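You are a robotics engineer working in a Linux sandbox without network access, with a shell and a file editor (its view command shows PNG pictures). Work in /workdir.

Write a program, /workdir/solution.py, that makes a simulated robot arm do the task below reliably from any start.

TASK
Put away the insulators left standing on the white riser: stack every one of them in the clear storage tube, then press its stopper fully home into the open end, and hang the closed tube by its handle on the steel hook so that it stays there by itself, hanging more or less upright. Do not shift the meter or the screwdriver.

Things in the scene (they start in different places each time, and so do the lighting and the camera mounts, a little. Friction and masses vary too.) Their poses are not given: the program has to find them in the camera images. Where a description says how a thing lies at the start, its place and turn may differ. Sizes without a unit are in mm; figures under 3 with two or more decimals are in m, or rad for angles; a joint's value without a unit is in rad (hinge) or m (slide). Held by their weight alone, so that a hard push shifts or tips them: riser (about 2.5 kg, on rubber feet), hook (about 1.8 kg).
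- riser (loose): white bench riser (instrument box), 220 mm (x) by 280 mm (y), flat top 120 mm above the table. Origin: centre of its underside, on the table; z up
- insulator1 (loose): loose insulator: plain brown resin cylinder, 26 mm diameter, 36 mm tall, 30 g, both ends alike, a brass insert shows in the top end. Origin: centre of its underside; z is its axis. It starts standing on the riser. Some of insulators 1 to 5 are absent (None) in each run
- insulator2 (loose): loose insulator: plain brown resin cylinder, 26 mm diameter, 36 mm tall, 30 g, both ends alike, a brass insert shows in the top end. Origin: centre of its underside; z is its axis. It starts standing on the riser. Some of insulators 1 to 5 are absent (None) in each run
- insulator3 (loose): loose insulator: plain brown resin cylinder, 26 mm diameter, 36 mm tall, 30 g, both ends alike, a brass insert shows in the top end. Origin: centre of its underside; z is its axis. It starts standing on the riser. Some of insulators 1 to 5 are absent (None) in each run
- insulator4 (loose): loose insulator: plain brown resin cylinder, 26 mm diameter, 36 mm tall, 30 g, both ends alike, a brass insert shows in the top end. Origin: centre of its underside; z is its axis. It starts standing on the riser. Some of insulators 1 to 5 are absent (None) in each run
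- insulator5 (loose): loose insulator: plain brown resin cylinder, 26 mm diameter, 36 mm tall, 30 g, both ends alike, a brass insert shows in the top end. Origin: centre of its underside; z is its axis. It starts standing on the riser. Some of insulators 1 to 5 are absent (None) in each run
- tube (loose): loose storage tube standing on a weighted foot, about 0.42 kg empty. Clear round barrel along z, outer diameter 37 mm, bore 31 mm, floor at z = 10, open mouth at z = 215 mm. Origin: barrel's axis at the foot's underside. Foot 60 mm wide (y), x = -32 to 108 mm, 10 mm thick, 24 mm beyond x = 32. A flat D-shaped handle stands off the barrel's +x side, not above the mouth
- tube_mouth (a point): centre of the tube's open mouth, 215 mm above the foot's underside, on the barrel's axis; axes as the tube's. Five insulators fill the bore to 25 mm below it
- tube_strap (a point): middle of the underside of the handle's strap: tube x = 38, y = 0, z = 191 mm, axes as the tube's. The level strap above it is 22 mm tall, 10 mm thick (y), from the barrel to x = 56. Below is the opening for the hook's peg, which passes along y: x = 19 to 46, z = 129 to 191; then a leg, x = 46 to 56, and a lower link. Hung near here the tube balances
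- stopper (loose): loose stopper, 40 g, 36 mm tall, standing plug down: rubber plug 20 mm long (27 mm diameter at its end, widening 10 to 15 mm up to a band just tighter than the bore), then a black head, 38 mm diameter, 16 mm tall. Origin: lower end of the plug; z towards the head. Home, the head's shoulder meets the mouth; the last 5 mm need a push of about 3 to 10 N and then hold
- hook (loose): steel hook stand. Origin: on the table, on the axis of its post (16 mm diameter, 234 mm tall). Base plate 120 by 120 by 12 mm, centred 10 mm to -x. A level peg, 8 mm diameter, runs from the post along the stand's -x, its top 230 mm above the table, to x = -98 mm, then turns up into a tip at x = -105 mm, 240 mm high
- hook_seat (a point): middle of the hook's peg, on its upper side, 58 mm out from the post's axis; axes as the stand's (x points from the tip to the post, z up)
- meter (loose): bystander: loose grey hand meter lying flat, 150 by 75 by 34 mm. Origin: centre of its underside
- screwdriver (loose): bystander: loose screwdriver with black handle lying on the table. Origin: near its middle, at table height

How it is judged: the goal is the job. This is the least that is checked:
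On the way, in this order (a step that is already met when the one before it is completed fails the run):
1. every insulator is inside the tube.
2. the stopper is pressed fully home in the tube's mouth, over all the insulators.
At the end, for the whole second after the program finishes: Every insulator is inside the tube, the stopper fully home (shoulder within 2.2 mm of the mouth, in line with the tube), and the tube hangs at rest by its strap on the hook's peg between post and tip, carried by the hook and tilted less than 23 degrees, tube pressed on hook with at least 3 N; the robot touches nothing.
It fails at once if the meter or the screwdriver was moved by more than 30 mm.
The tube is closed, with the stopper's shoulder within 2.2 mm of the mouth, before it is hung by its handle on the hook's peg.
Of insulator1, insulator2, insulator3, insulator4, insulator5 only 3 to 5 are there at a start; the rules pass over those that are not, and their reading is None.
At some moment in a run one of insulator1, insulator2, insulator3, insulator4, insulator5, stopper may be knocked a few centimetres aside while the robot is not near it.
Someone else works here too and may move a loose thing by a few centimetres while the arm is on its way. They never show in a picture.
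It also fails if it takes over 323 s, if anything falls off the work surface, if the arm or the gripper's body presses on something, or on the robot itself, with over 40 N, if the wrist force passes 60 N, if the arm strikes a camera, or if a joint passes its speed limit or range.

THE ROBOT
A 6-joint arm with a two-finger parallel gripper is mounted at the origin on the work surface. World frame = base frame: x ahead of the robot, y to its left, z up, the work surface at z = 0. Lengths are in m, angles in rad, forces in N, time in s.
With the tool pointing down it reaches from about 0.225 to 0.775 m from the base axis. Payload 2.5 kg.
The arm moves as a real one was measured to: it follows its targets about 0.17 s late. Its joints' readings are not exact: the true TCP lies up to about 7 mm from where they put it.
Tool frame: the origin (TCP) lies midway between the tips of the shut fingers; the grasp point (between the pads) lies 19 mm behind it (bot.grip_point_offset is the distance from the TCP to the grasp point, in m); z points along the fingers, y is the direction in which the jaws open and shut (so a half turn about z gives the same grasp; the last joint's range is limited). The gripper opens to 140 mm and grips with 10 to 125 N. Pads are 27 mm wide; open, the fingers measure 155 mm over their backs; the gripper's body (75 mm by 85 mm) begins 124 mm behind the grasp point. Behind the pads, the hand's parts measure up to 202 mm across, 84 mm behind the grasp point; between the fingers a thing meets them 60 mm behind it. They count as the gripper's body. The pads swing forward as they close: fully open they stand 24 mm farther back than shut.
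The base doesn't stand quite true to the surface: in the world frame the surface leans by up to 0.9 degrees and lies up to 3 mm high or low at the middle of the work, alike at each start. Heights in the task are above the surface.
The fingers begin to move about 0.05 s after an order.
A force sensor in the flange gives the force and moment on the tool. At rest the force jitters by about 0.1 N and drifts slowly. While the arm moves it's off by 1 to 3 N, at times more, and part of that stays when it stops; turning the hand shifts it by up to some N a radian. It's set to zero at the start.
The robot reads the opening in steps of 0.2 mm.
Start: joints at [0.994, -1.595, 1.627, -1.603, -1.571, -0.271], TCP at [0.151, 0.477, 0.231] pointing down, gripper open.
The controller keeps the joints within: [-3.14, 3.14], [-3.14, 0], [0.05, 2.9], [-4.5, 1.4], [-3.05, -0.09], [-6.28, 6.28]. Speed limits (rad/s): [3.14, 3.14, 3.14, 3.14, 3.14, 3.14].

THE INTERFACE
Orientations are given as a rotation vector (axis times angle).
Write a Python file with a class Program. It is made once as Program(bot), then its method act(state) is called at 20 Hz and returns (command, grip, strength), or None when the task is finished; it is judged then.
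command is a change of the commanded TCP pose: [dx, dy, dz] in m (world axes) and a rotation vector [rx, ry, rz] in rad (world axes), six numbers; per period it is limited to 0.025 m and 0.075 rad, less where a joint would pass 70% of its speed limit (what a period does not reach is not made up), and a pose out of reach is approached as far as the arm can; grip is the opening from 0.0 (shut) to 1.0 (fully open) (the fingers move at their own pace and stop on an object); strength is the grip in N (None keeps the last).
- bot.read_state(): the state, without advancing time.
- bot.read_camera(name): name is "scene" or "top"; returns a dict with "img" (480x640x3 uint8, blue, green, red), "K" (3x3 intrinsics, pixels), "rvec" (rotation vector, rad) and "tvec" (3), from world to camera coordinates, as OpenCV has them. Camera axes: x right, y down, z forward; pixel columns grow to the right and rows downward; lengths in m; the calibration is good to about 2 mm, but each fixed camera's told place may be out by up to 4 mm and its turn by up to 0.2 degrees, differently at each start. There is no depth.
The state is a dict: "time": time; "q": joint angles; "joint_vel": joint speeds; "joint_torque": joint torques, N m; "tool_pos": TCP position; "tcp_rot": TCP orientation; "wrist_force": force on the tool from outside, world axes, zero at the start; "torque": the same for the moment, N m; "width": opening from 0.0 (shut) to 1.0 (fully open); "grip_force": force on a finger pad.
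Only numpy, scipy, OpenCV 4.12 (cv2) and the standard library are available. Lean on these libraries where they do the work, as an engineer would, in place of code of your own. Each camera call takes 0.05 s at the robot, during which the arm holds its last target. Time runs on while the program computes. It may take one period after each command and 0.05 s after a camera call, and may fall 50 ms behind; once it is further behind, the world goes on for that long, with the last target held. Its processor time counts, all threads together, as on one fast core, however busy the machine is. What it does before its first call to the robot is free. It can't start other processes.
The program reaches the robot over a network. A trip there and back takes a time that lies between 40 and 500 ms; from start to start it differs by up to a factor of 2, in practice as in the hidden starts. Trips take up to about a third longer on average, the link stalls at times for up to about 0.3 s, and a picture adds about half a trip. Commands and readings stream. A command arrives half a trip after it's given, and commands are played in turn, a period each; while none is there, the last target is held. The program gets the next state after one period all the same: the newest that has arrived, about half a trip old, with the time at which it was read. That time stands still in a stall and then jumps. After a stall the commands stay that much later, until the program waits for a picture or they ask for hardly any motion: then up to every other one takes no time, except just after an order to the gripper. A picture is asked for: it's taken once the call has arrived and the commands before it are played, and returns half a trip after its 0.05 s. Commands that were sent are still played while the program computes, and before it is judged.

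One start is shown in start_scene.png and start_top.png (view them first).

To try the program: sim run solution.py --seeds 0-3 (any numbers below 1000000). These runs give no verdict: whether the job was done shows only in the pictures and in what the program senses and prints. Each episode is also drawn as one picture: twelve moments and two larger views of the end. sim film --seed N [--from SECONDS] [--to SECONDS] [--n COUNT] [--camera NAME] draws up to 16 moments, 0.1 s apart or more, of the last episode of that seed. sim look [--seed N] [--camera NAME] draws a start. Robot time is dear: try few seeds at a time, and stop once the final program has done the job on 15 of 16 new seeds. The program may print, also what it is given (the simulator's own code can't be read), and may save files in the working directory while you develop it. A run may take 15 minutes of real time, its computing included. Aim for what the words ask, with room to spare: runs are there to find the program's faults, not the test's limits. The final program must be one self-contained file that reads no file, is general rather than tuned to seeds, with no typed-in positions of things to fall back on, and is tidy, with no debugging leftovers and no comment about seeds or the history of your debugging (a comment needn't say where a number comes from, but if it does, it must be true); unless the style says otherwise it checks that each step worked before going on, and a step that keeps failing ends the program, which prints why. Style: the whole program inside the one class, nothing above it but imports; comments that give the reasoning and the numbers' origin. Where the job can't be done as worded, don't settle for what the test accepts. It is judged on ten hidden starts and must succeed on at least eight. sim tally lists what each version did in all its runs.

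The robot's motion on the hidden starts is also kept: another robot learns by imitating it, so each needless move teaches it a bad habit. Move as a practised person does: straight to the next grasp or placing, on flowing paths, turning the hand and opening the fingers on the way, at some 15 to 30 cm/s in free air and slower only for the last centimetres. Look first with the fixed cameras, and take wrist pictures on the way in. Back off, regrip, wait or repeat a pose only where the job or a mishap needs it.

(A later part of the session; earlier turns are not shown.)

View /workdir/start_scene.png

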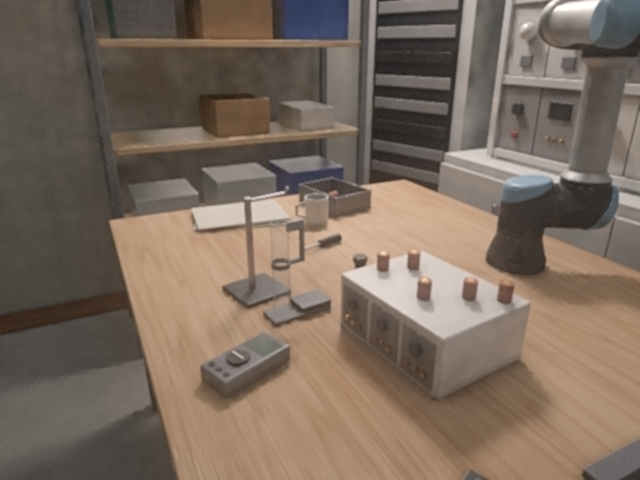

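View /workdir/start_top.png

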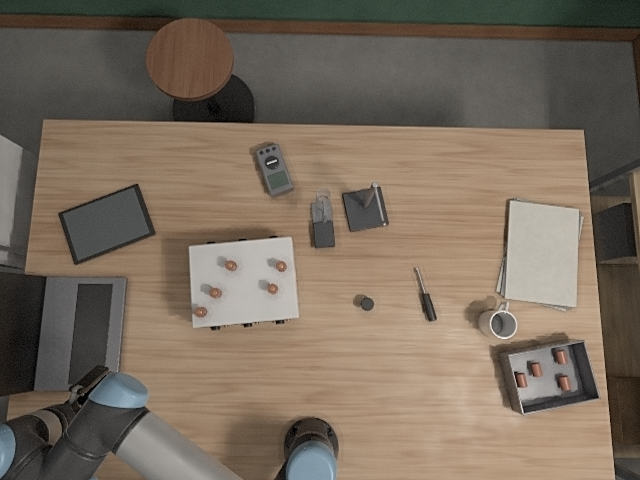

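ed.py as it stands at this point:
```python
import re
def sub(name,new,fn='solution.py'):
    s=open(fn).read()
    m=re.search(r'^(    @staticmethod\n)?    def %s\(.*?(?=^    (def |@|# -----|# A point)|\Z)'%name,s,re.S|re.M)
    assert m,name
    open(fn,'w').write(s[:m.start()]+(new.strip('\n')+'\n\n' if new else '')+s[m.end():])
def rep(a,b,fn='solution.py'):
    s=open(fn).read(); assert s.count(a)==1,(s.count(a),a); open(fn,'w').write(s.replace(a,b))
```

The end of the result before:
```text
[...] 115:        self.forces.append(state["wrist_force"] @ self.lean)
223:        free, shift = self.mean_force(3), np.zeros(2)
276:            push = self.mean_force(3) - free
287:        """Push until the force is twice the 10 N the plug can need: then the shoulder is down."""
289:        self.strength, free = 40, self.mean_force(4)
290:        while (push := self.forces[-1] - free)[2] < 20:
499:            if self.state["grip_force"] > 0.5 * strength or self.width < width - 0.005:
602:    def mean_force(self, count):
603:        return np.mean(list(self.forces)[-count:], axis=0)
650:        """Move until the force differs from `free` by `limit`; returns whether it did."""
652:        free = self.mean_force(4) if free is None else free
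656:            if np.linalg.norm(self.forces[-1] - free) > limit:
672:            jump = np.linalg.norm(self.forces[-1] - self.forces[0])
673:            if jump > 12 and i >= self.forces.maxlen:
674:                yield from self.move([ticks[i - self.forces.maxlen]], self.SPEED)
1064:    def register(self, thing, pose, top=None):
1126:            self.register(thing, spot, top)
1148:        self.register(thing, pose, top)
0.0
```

```bash
cd /workdir && cat > e19.py <<'EOF'
from ed import *
sub('register','''
    def register(self, thing, pose, top):
        """Put a thing into the filter afresh, from a rough pose; the top picture refines it."""
        self.x[thing.slot], thing.yaw, thing.seen, thing.in_place = pose[:3], pose[3], {}, True
        self.P[thing.slot], self.P[:, thing.slot] = 0, 0
        self.loosen(thing, [0.02, 0.02, 0.0004])
        rows, pose = self.shapes[thing.kind], self.seeming(top, pose)
        if thing is self.riser:
            pose = self.fit(top, self.visible(top, rows, pose, thing)[0], pose, 0.003, 0.02)[0]
        else:
            pose = self.fit_silhouette(top, rows, pose, thing.kind in ("tube", "hook"))
        thing.yaw = pose[3]
        noise = {"riser": 0.002, "insulator": 0.0005}.get(thing.kind, 0.0009)
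        self.update(top, self.point(thing), pose[:3], noise)
        self.remember(thing, top, pose)
''')
EOF
python3 e19.py; python3 -m pyflakes solution.py; grep -n -i "seed\|debug\|dbg\|print(" solution.py; md5sum solution.py; sim run solution.py --seeds 100-103
```

```text
106:            print("Done: %d insulators stowed, the tube closed and hung." % self.stowed)
108:            print("Stopped:", why)
133:                print("Mishap in %s: %s" % (what, why))
234:            print("The %s met the rim." % self.held.kind)
5d4e327a9af45b274bbc5f8ecaa3c9c4  solution.py
seed 100: ran (54.69 s, 0.78 s of it while the program computed)
  peaks (forces smoothed over 0.04 s; joint_speed as a share of its limit): {'wrist_N': 25.25, 'joint_speed': 0.4}; upsets: ['stopper knocked at 7.6 s']
  printed:
    Done: 4 insulators stowed, the tube closed and hung.
seed 101: ran (61.73 s, 0.78 s of it while the program computed)
  peaks (forces smoothed over 0.04 s; joint_speed as a share of its limit): {'wrist_N': 25.59, 'joint_speed': 0.37}; upsets: ['insulator2 knocked at 28.5 s']
  printed:
    Done: 5 insulators stowed, the tube closed and hung.
seed 102: ran (48.68 s, 0.3 s of it while the program computed)
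  peaks (forces smoothed over 0.04 s; joint_speed as a share of its limit): {'wrist_N': 30.05, 'joint_speed': 0.38}; upsets: ['tube was moved 26 mm at 6.7 s', 'insulator5 knocked at 10.1 s']
  printed:
    Done: 3 insulators stowed, the tube closed and hung.
seed 103: ran (73.85 s, 0.37 s of it while the program computed)
  peaks (forces smoothed over 0.04 s; joint_speed as a share of its limit): {'wrist_N': 26.8, 'joint_speed': 0.4}; upsets: ['tube was moved 18 mm at 6.2 s', 'insulator4 knocked at 21.9 s']
  printed:
    Done: 5 insulators stowed, the tube closed and hung.
seed 100 drawn, picture: /workdir/pics/film_55_100.png
seed 101 drawn, picture: /workdir/pics/film_55_101.png
seed 102 drawn, picture: /workdir/pics/film_55_102.png
seed 103 drawn, picture: /workdir/pics/film_55_103.png
4 run
```

```bash
cd /workdir && cat > ends.py <<'EOF'
import cv2,sys,glob,numpy as np,os
ims=[]
for s in sys.argv[1:]:
    f=max(glob.glob('pics/film_*_%s.png'%s),key=os.path.getmtime); im=cv2.imread(f)[675:]
    z=cv2.resize(im[110:290,690:960],None,fx=2.5,fy=2.5,interpolation=cv2.INTER_CUBIC); cv2.putText(z,s,(5,25),0,.9,(0,255,0),2)
    ims.append(np.hstack([im,z]))
cv2.imwrite('pics/ends.png',np.vstack(ims))
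EOF
python3 ends.py 100 101 102 103
```

View /workdir/pics/ends.png

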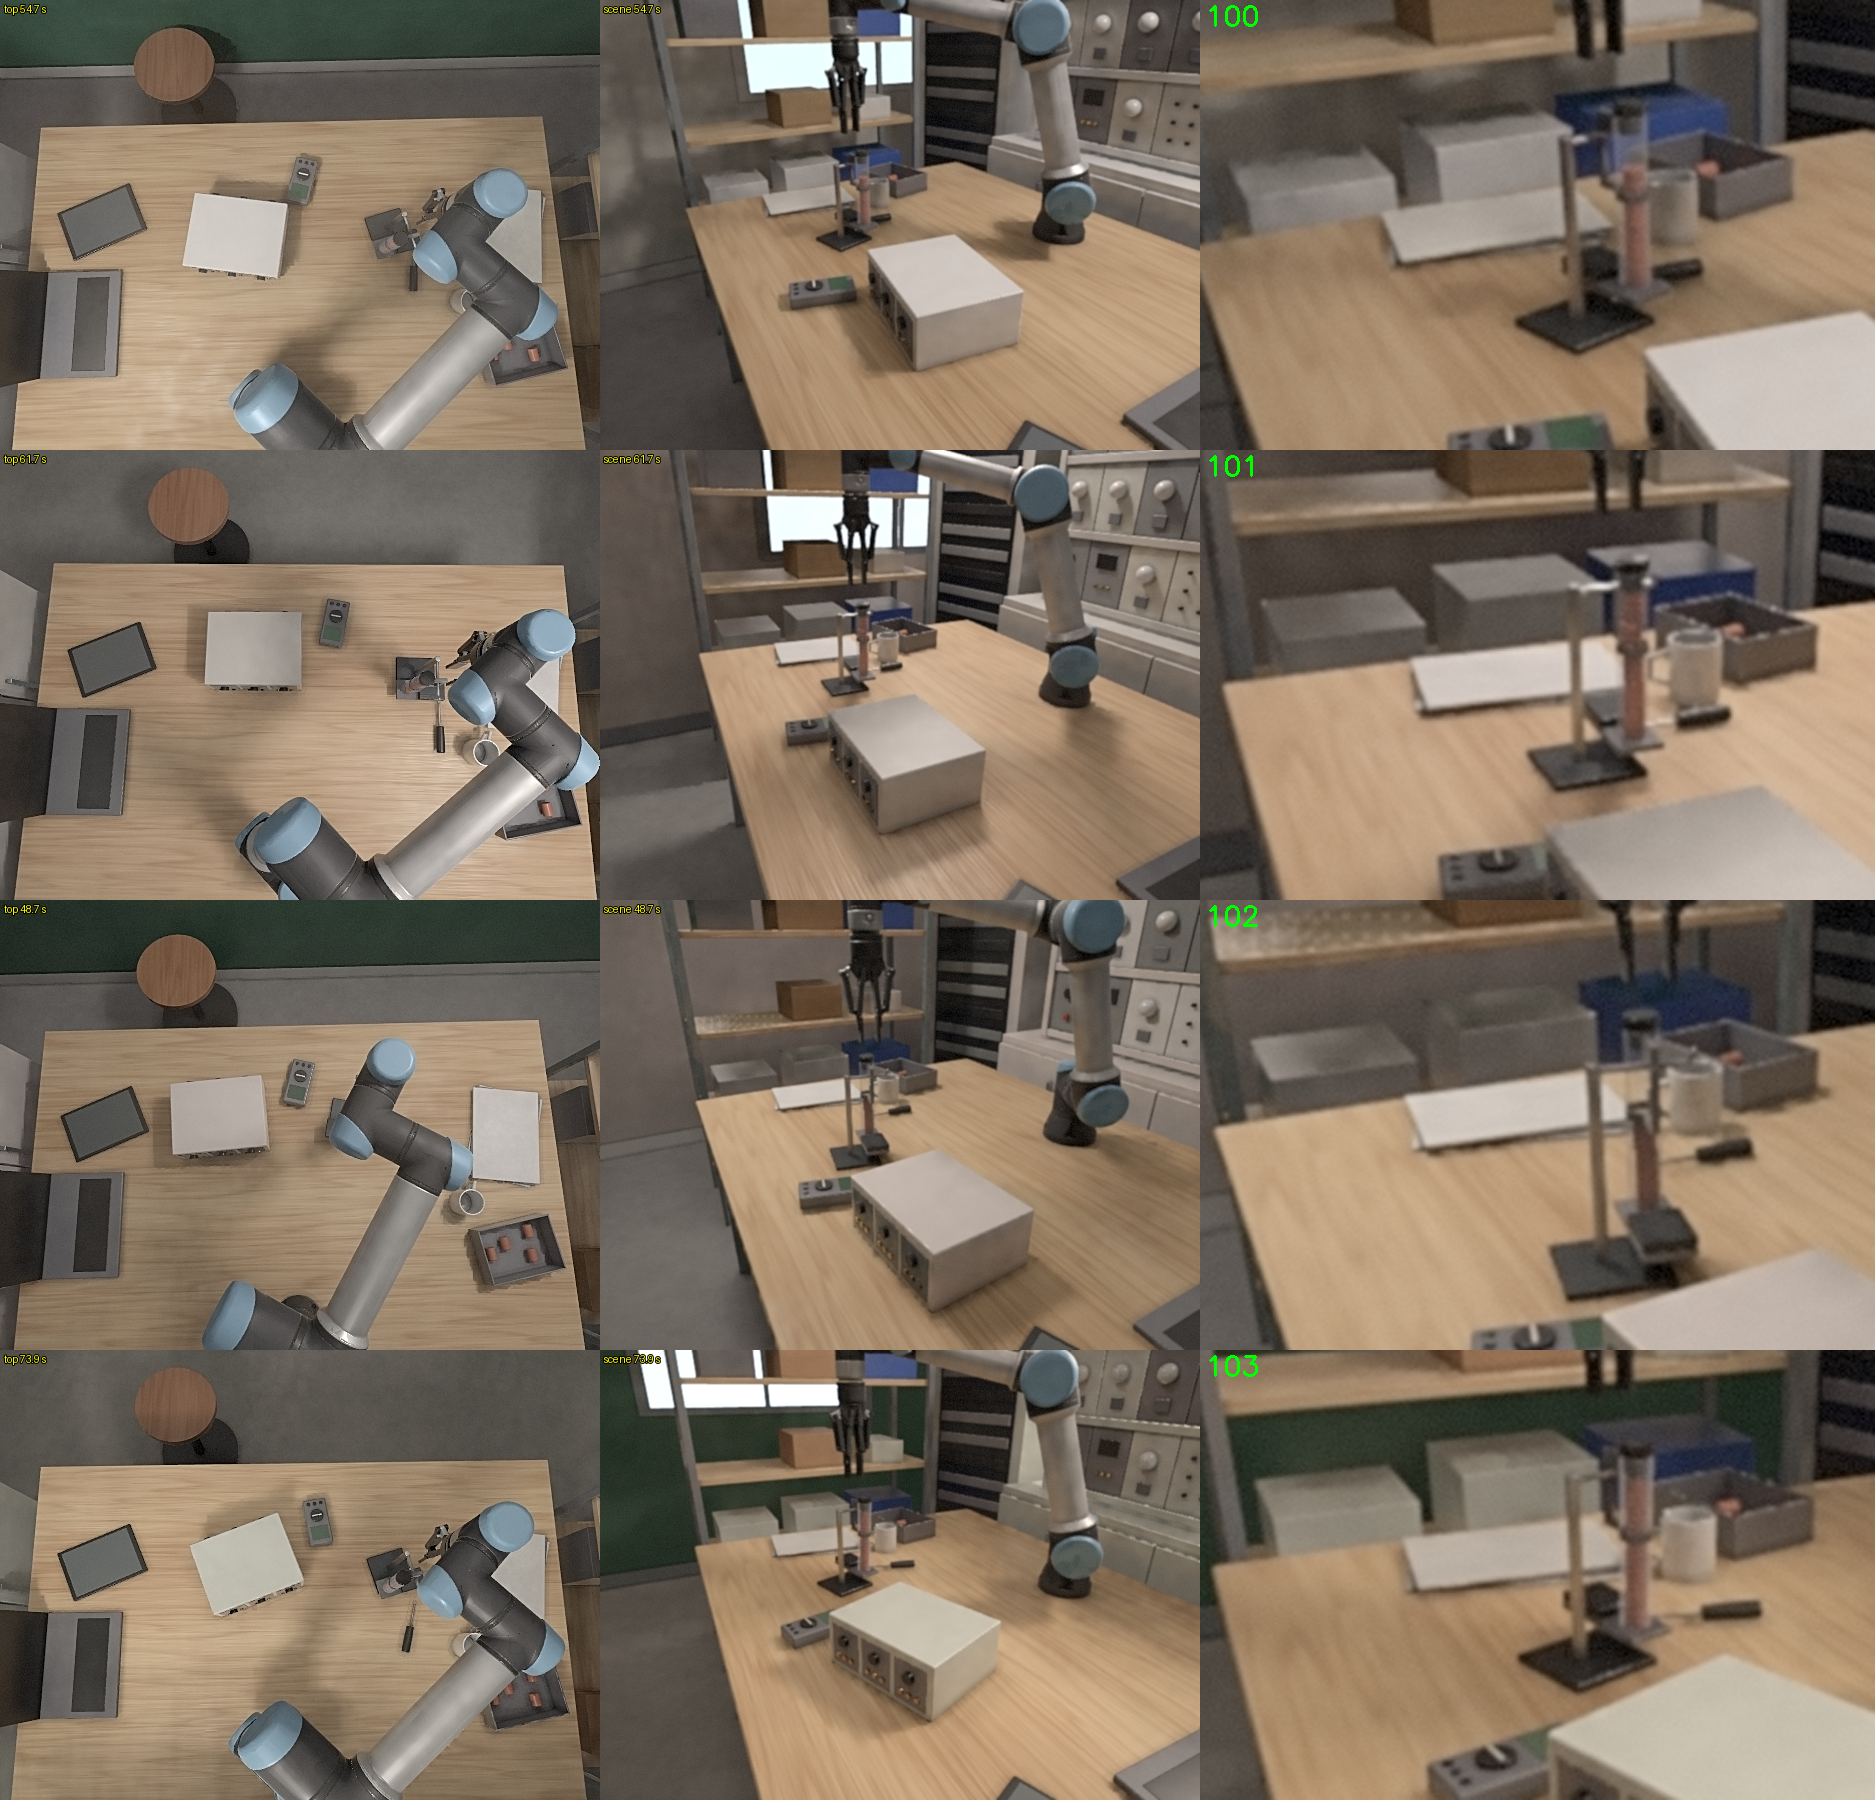

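```bash
cd /workdir && sim run solution.py --seeds 104-107 | grep -v drawn; python3 ends.py 104 105 106 107
```

View /workdir/pics/ends.png

```text
seed 104: ran (52.48 s, 0.55 s of it while the program computed)
  peaks (forces smoothed over 0.04 s; joint_speed as a share of its limit): {'wrist_N': 28.24, 'joint_speed': 0.29}; upsets: ['insulator1 knocked at 27.2 s']
  printed:
    Done: 4 insulators stowed, the tube closed and hung.
seed 105: ran (32.38 s, 0.37 s of it while the program computed)
  peaks (forces smoothed over 0.04 s; joint_speed as a share of its limit): {'wrist_N': 2.3, 'joint_speed': 0.22}; upsets: ['insulator3 knocked at 27.3 s']
  printed:
    Mishap in stowing an insulator: the insulator was moved
    Stopped: 0 insulators stand on the riser and 3 are stowed, which does not add up
seed 106: ran (61.83 s, 0.47 s of it while the program computed)
  peaks (forces smoothed over 0.04 s; joint_speed as a share of its limit): {'wrist_N': 28.57, 'joint_speed': 0.4}; upsets: ['insulator2 knocked at 42.2 s']
  printed:
    Done: 5 insulators stowed, the tube closed and hung.
seed 107: ran (62.74 s, 0.6 s of it while the program computed)
  peaks (forces smoothed over 0.04 s; joint_speed as a share of its limit): {'wrist_N': 29.26, 'joint_speed': 0.4}; upsets: ['insulator4 knocked at 48.3 s']
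  printed:
    Done: 3 insulators stowed, the tube closed and hung.
4 run
```

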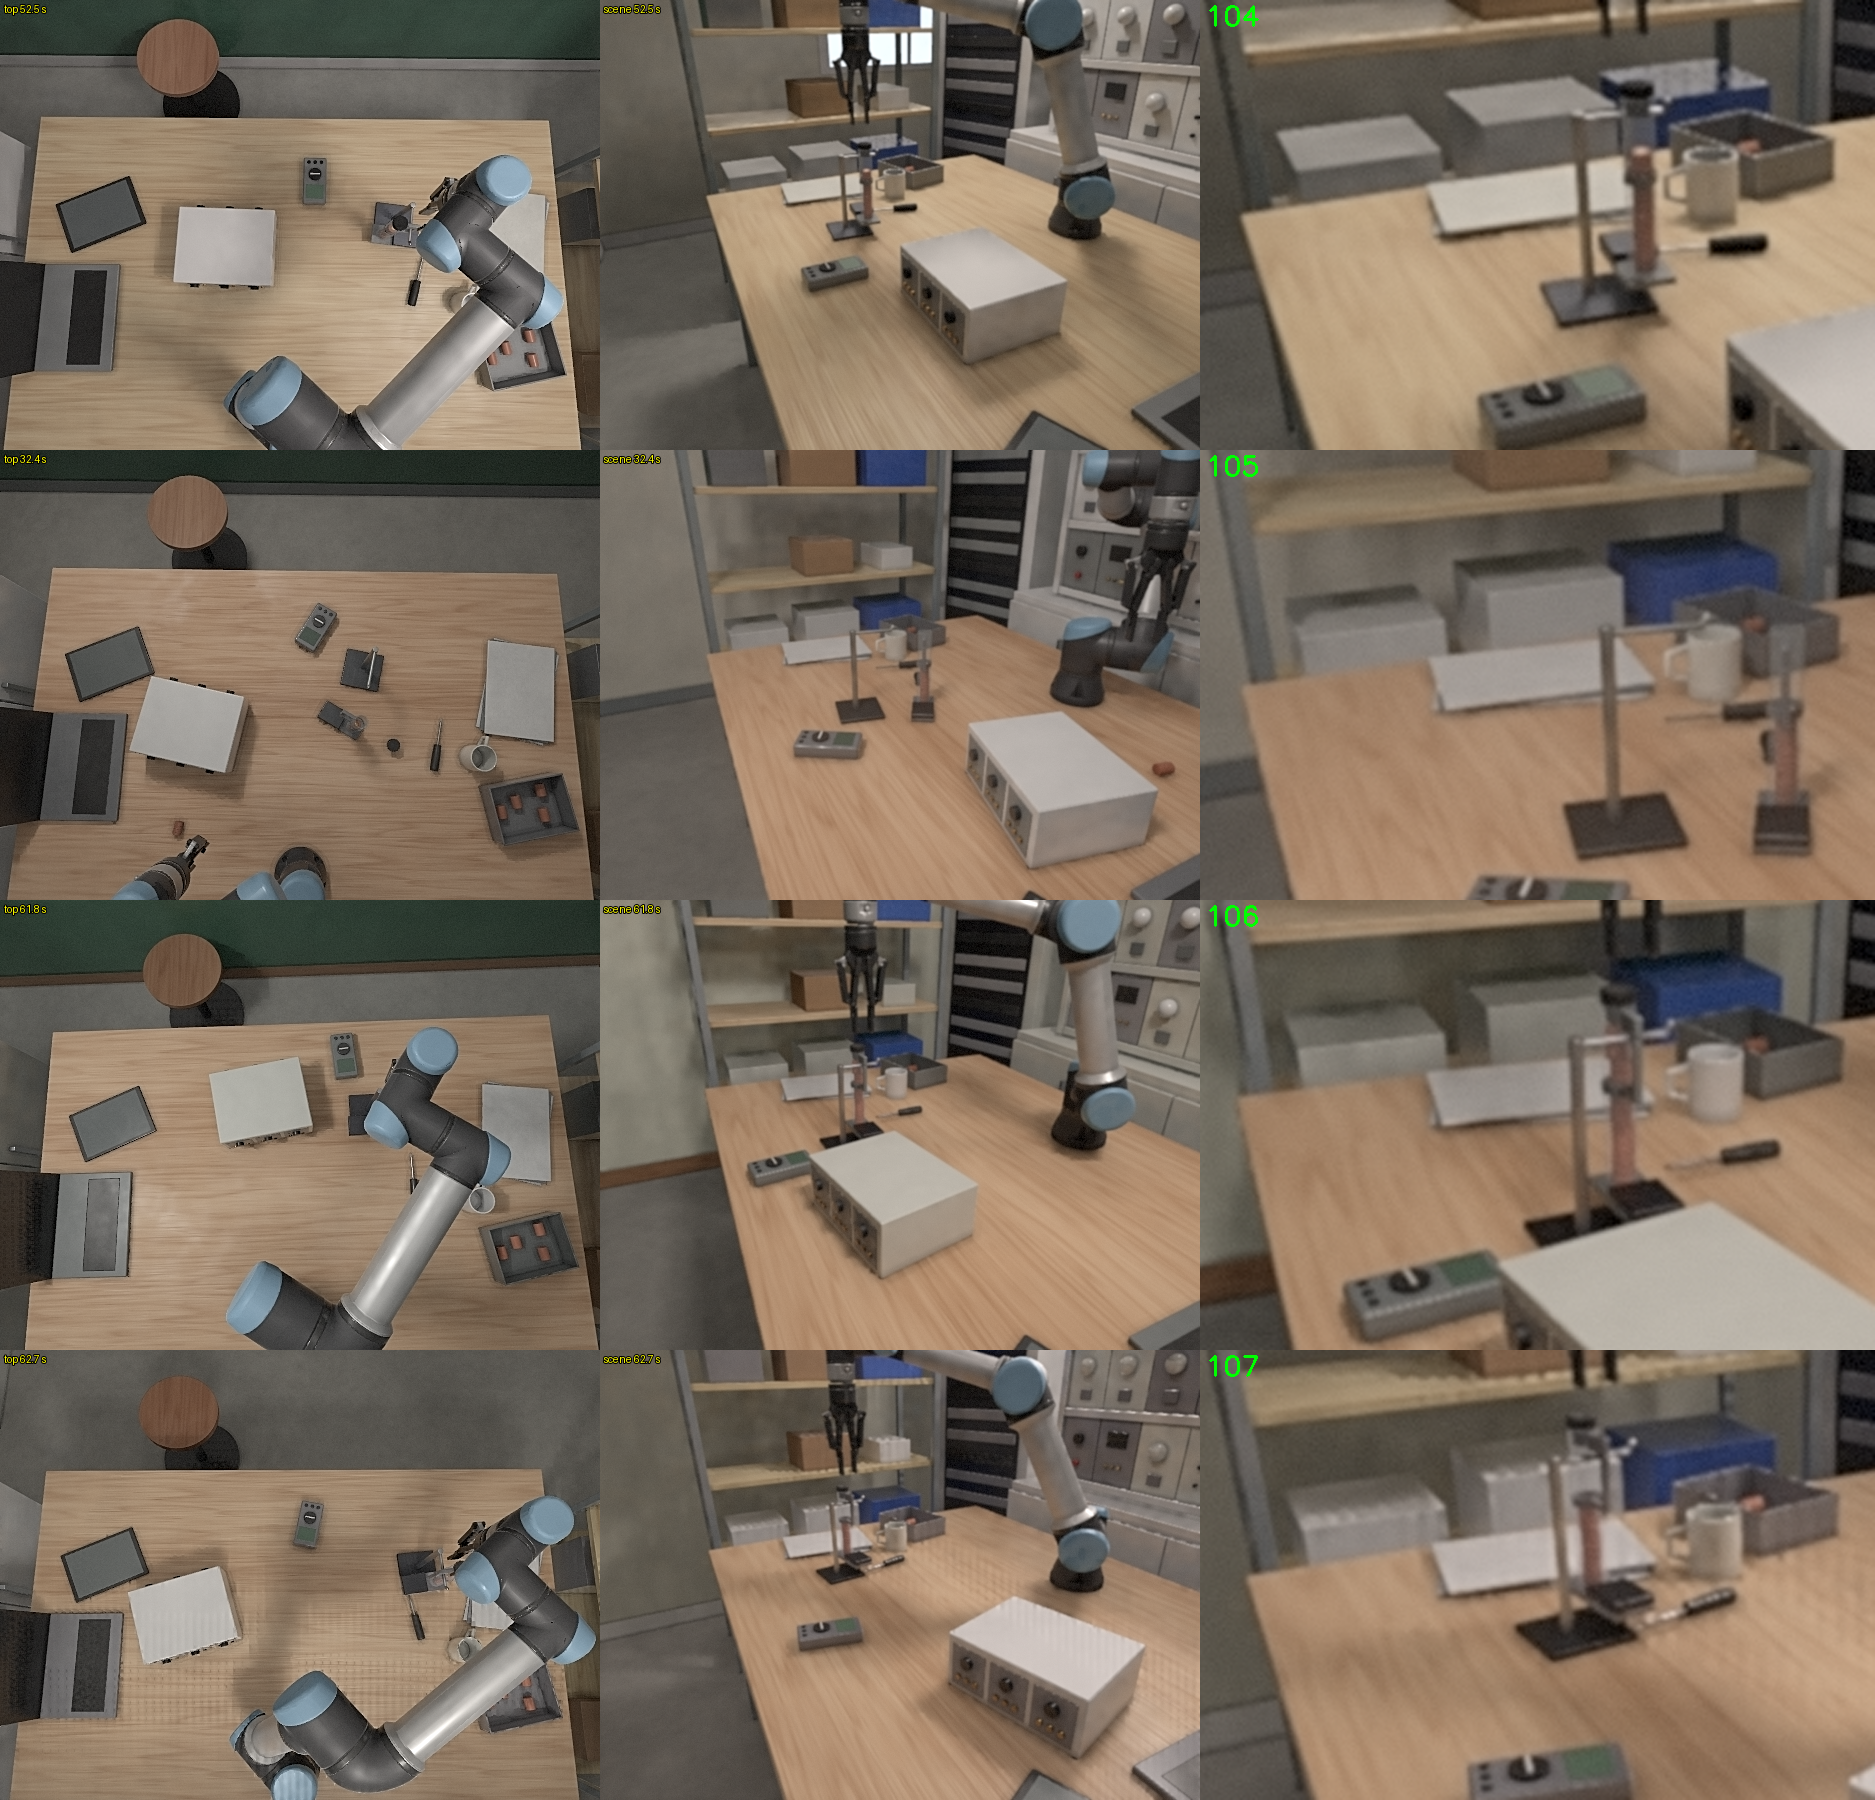

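```bash
cd /workdir && sim film --seed 105 --from 26.8 --to 31.3 --n 16 --camera scene; sim film --seed 105 --from 27 --to 32.3 --n 9 --camera top; sim look --seed 105 --camera top
```

```text
picture: /workdir/pics/part_1_105.png
picture: /workdir/pics/part_2_105.png
picture: /workdir/pics/look_4.png
```

View /workdir/pics/part_1_105.png

View /workdir/pics/part_2_105.png

View /workdir/pics/look_4.png

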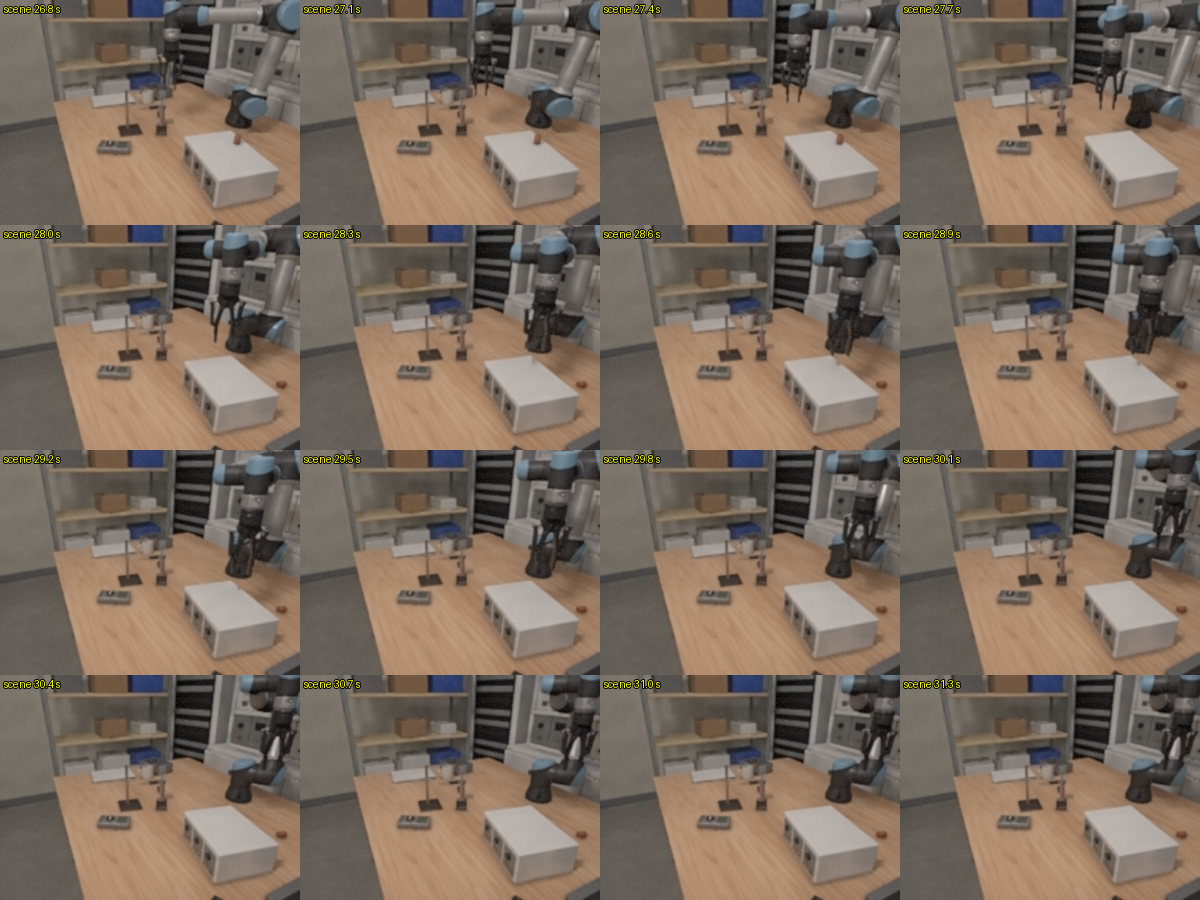

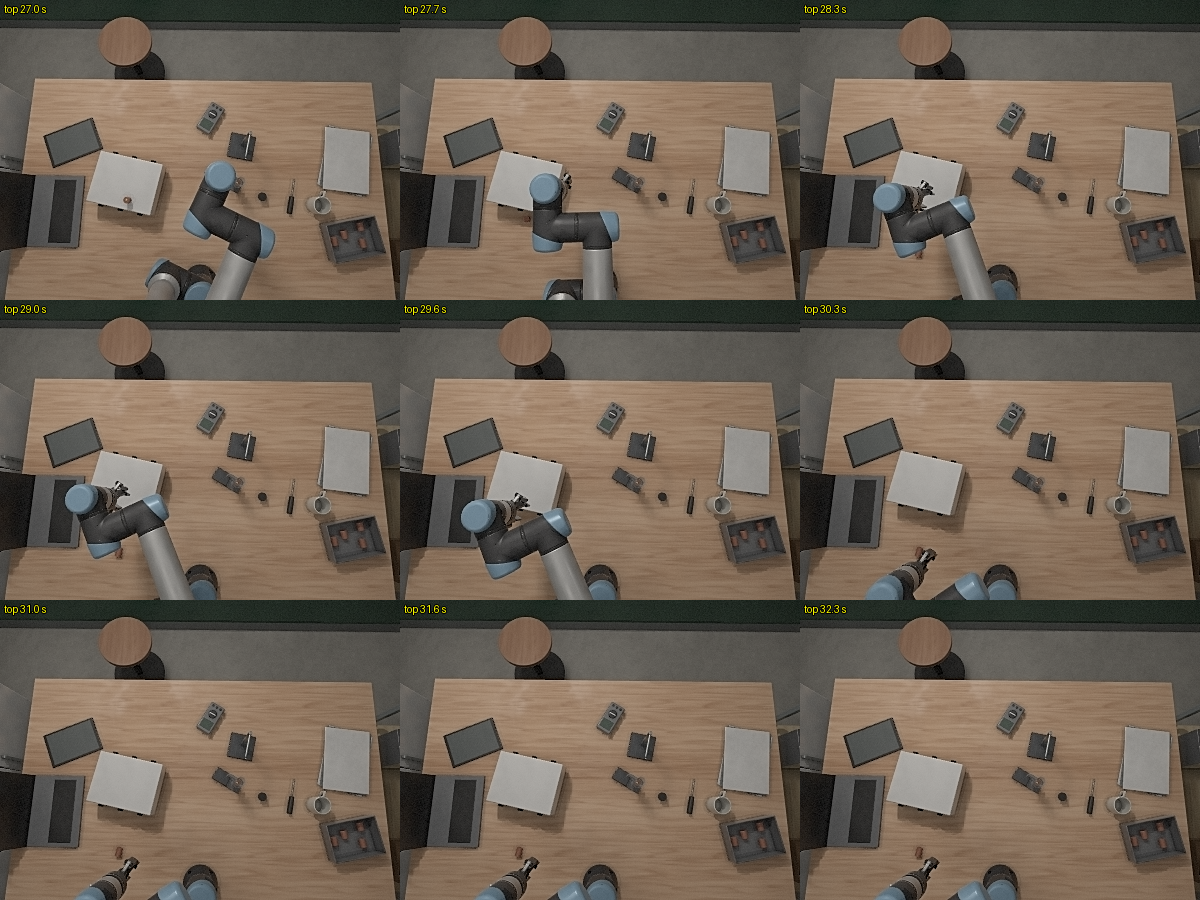

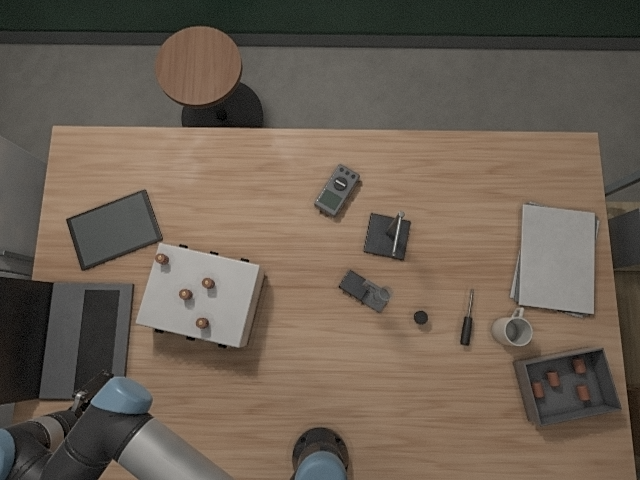

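```bash
cd /workdir && cat off.py; cat > zr.py <<'EOF'
from off import *
import glob
rng=np.random.default_rng(0); K=rng.uniform(.03,.055,2000)[:,None]*np.c_[np.cos(a:=rng.uniform(0,7,2000)),np.sin(a)]
A=[];B=[]
for f in sorted(glob.glob('d/*.pkl')):
    d=pickle.load(open(f,'rb')); p=P(Bot(d)); p.inn=[]; p.survey(); r=p.place(p.riser)
    L=np.array([((p.place(t)-r)[:3]@p.rz(r[3]))[:2] for t in p.insulators]); risk=np.array([(np.abs(l+K)>[.11,.14]).any(1).mean() for l in L])
    o=np.argsort([np.linalg.norm(p.place(t)[:3]-p.eyes['scene']) for t in p.insulators]); ex=np.maximum(0,np.arange(len(L))*7.7+2.5-5)/70/(len(L)+1)
    A.append(risk[o]@ex); B.append(np.sort(risk)[::-1]@ex); print(f,(np.min([.11,.14]-np.abs(L),1)*1e3).round(),risk.round(2))
print(np.mean(A),np.mean(B))
EOF
python3 zr.py
```

```text
import pickle,time,sys,numpy as np,cv2
from solution import Program
cv2.setNumThreads(1)
np.set_printoptions(precision=1,suppress=True,linewidth=200)
class Bot:
    def __init__(s,d): s.d=d
    def read_state(s): return s.d['st']
    def read_camera(s,n): return s.d[n]
class P(Program):
    def update(s,view,A,seen,noise):
        a=s.across(view,seen); s.inn.append(a@(seen-s.apparent(view,A)@s.x)*1e3 if view.name=='scene' else None); super().update(view,A,seen,noise)
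if __name__=='__main__':
  O=pickle.load(open('O.pkl','rb'))
  for k in range(24):
    d=pickle.load(open('d/%03d.pkl'%k,'rb')); p=P(Bot(d)); p.inn=[]; t=time.process_time()
    try: p.survey()
    except (p.Failed,p.Mishap) as e: print(k,e); continue
    print(k,round(time.process_time()-t,2),len(p.insulators),len(O[k]['ins']),[round(np.degrees((t.yaw-O[k][t.kind][3]+np.pi)%(2*np.pi)-np.pi),1).item() for t in(p.tube,p.hook)],p.place(p.stopper)[:2]*1e3,*[i for i in p.inn if i is not None])
  print(p.tool_length,p.links(d['st']['q'],p.tool_length)[-1][:3,3]*1e3,p.tcp*1e3)
def overlay(p,view,items,centre,half=35,size=480):
    c=p.project(view,np.array(centre)[None])[0].astype(int); S=size/(2*half)
    im=cv2.getRectSubPix(view.image,(2*half,2*half),(float(c[0])-.5,float(c[1])-.5)); im=cv2.resize(im,(size,size),interpolation=cv2.INTER_CUBIC).clip(0,255).astype(np.uint8)
    for wires,pose in items:
        for e in p.outline(view,wires,pose):
            e=((e-c+half+.5)*S-.5)*16; cv2.line(im,tuple(e[0].astype(int)),tuple(((e[0]+e[1])/2).astype(int)),(0,255,0),1,cv2.LINE_AA,4)
    return im
d/000.pkl [37. 24. 75. 83. 43.] [0.1 0.5 0.  0.  0.1]
d/001.pkl [ 94.  70.  35. 107.  40.] [0.  0.  0.1 0.  0.1]
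d/002.pkl [72. 72. 59. 36. 55.] [0.  0.  0.  0.2 0. ]
d/003.pkl [48. 60. 86. 58. 45.] [0.  0.  0.  0.  0.1]
d/004.pkl [36. 40. 63. 69. 35.] [0.2 0.1 0.  0.  0.2]
d/005.pkl [30. 73. 52. 54. 66.] [0.2 0.  0.  0.  0. ]
d/006.pkl [28. 63. 87. 44.] [0.3 0.  0.  0.1]
d/007.pkl [34. 75. 64.] [0.2 0.  0. ]
d/008.pkl [31. 42. 40.] [0.2 0.1 0.1]
d/009.pkl [53. 92. 52. 42.] [0.  0.  0.  0.1]
d/010.pkl [57. 83. 82.] [0. 0. 0.]
d/011.pkl [32. 49. 42. 73. 68.] [0.2 0.  0.1 0.  0. ]
d/012.pkl [44. 68. 47. 28.] [0.1 0.  0.  0.2]
d/013.pkl [86. 65. 49.] [0. 0. 0.]
d/014.pkl [26. 67. 75.] [0.4 0.  0. ]
d/015.pkl [ 41. 107.  33.] [0.1 0.  0.2]
d/016.pkl [36. 79. 72. 59. 45.] [0.1 0.  0.  0.  0.1]
d/017.pkl [ 61.  75. 103.  40.] [0.  0.  0.  0.1]
d/018.pkl [64. 80. 97. 26. 64.] [0.  0.  0.  0.3 0. ]
d/019.pkl [ 44.  57. 101.  78.] [0.1 0.  0.  0. ]
d/020.pkl [63. 99. 54.] [0. 0. 0.]
d/021.pkl [40. 31. 89. 44. 78.] [0.1 0.2 0.  0.1 0. ]
d/022.pkl [ 35.  52. 104.  39.  44.] [0.2 0.  0.  0.1 0.1]
d/023.pkl [32. 45. 99. 30. 28.] [0.2 0.1 0.  0.3 0.2]
0.00816357738095238 0.0019022738095238092
```

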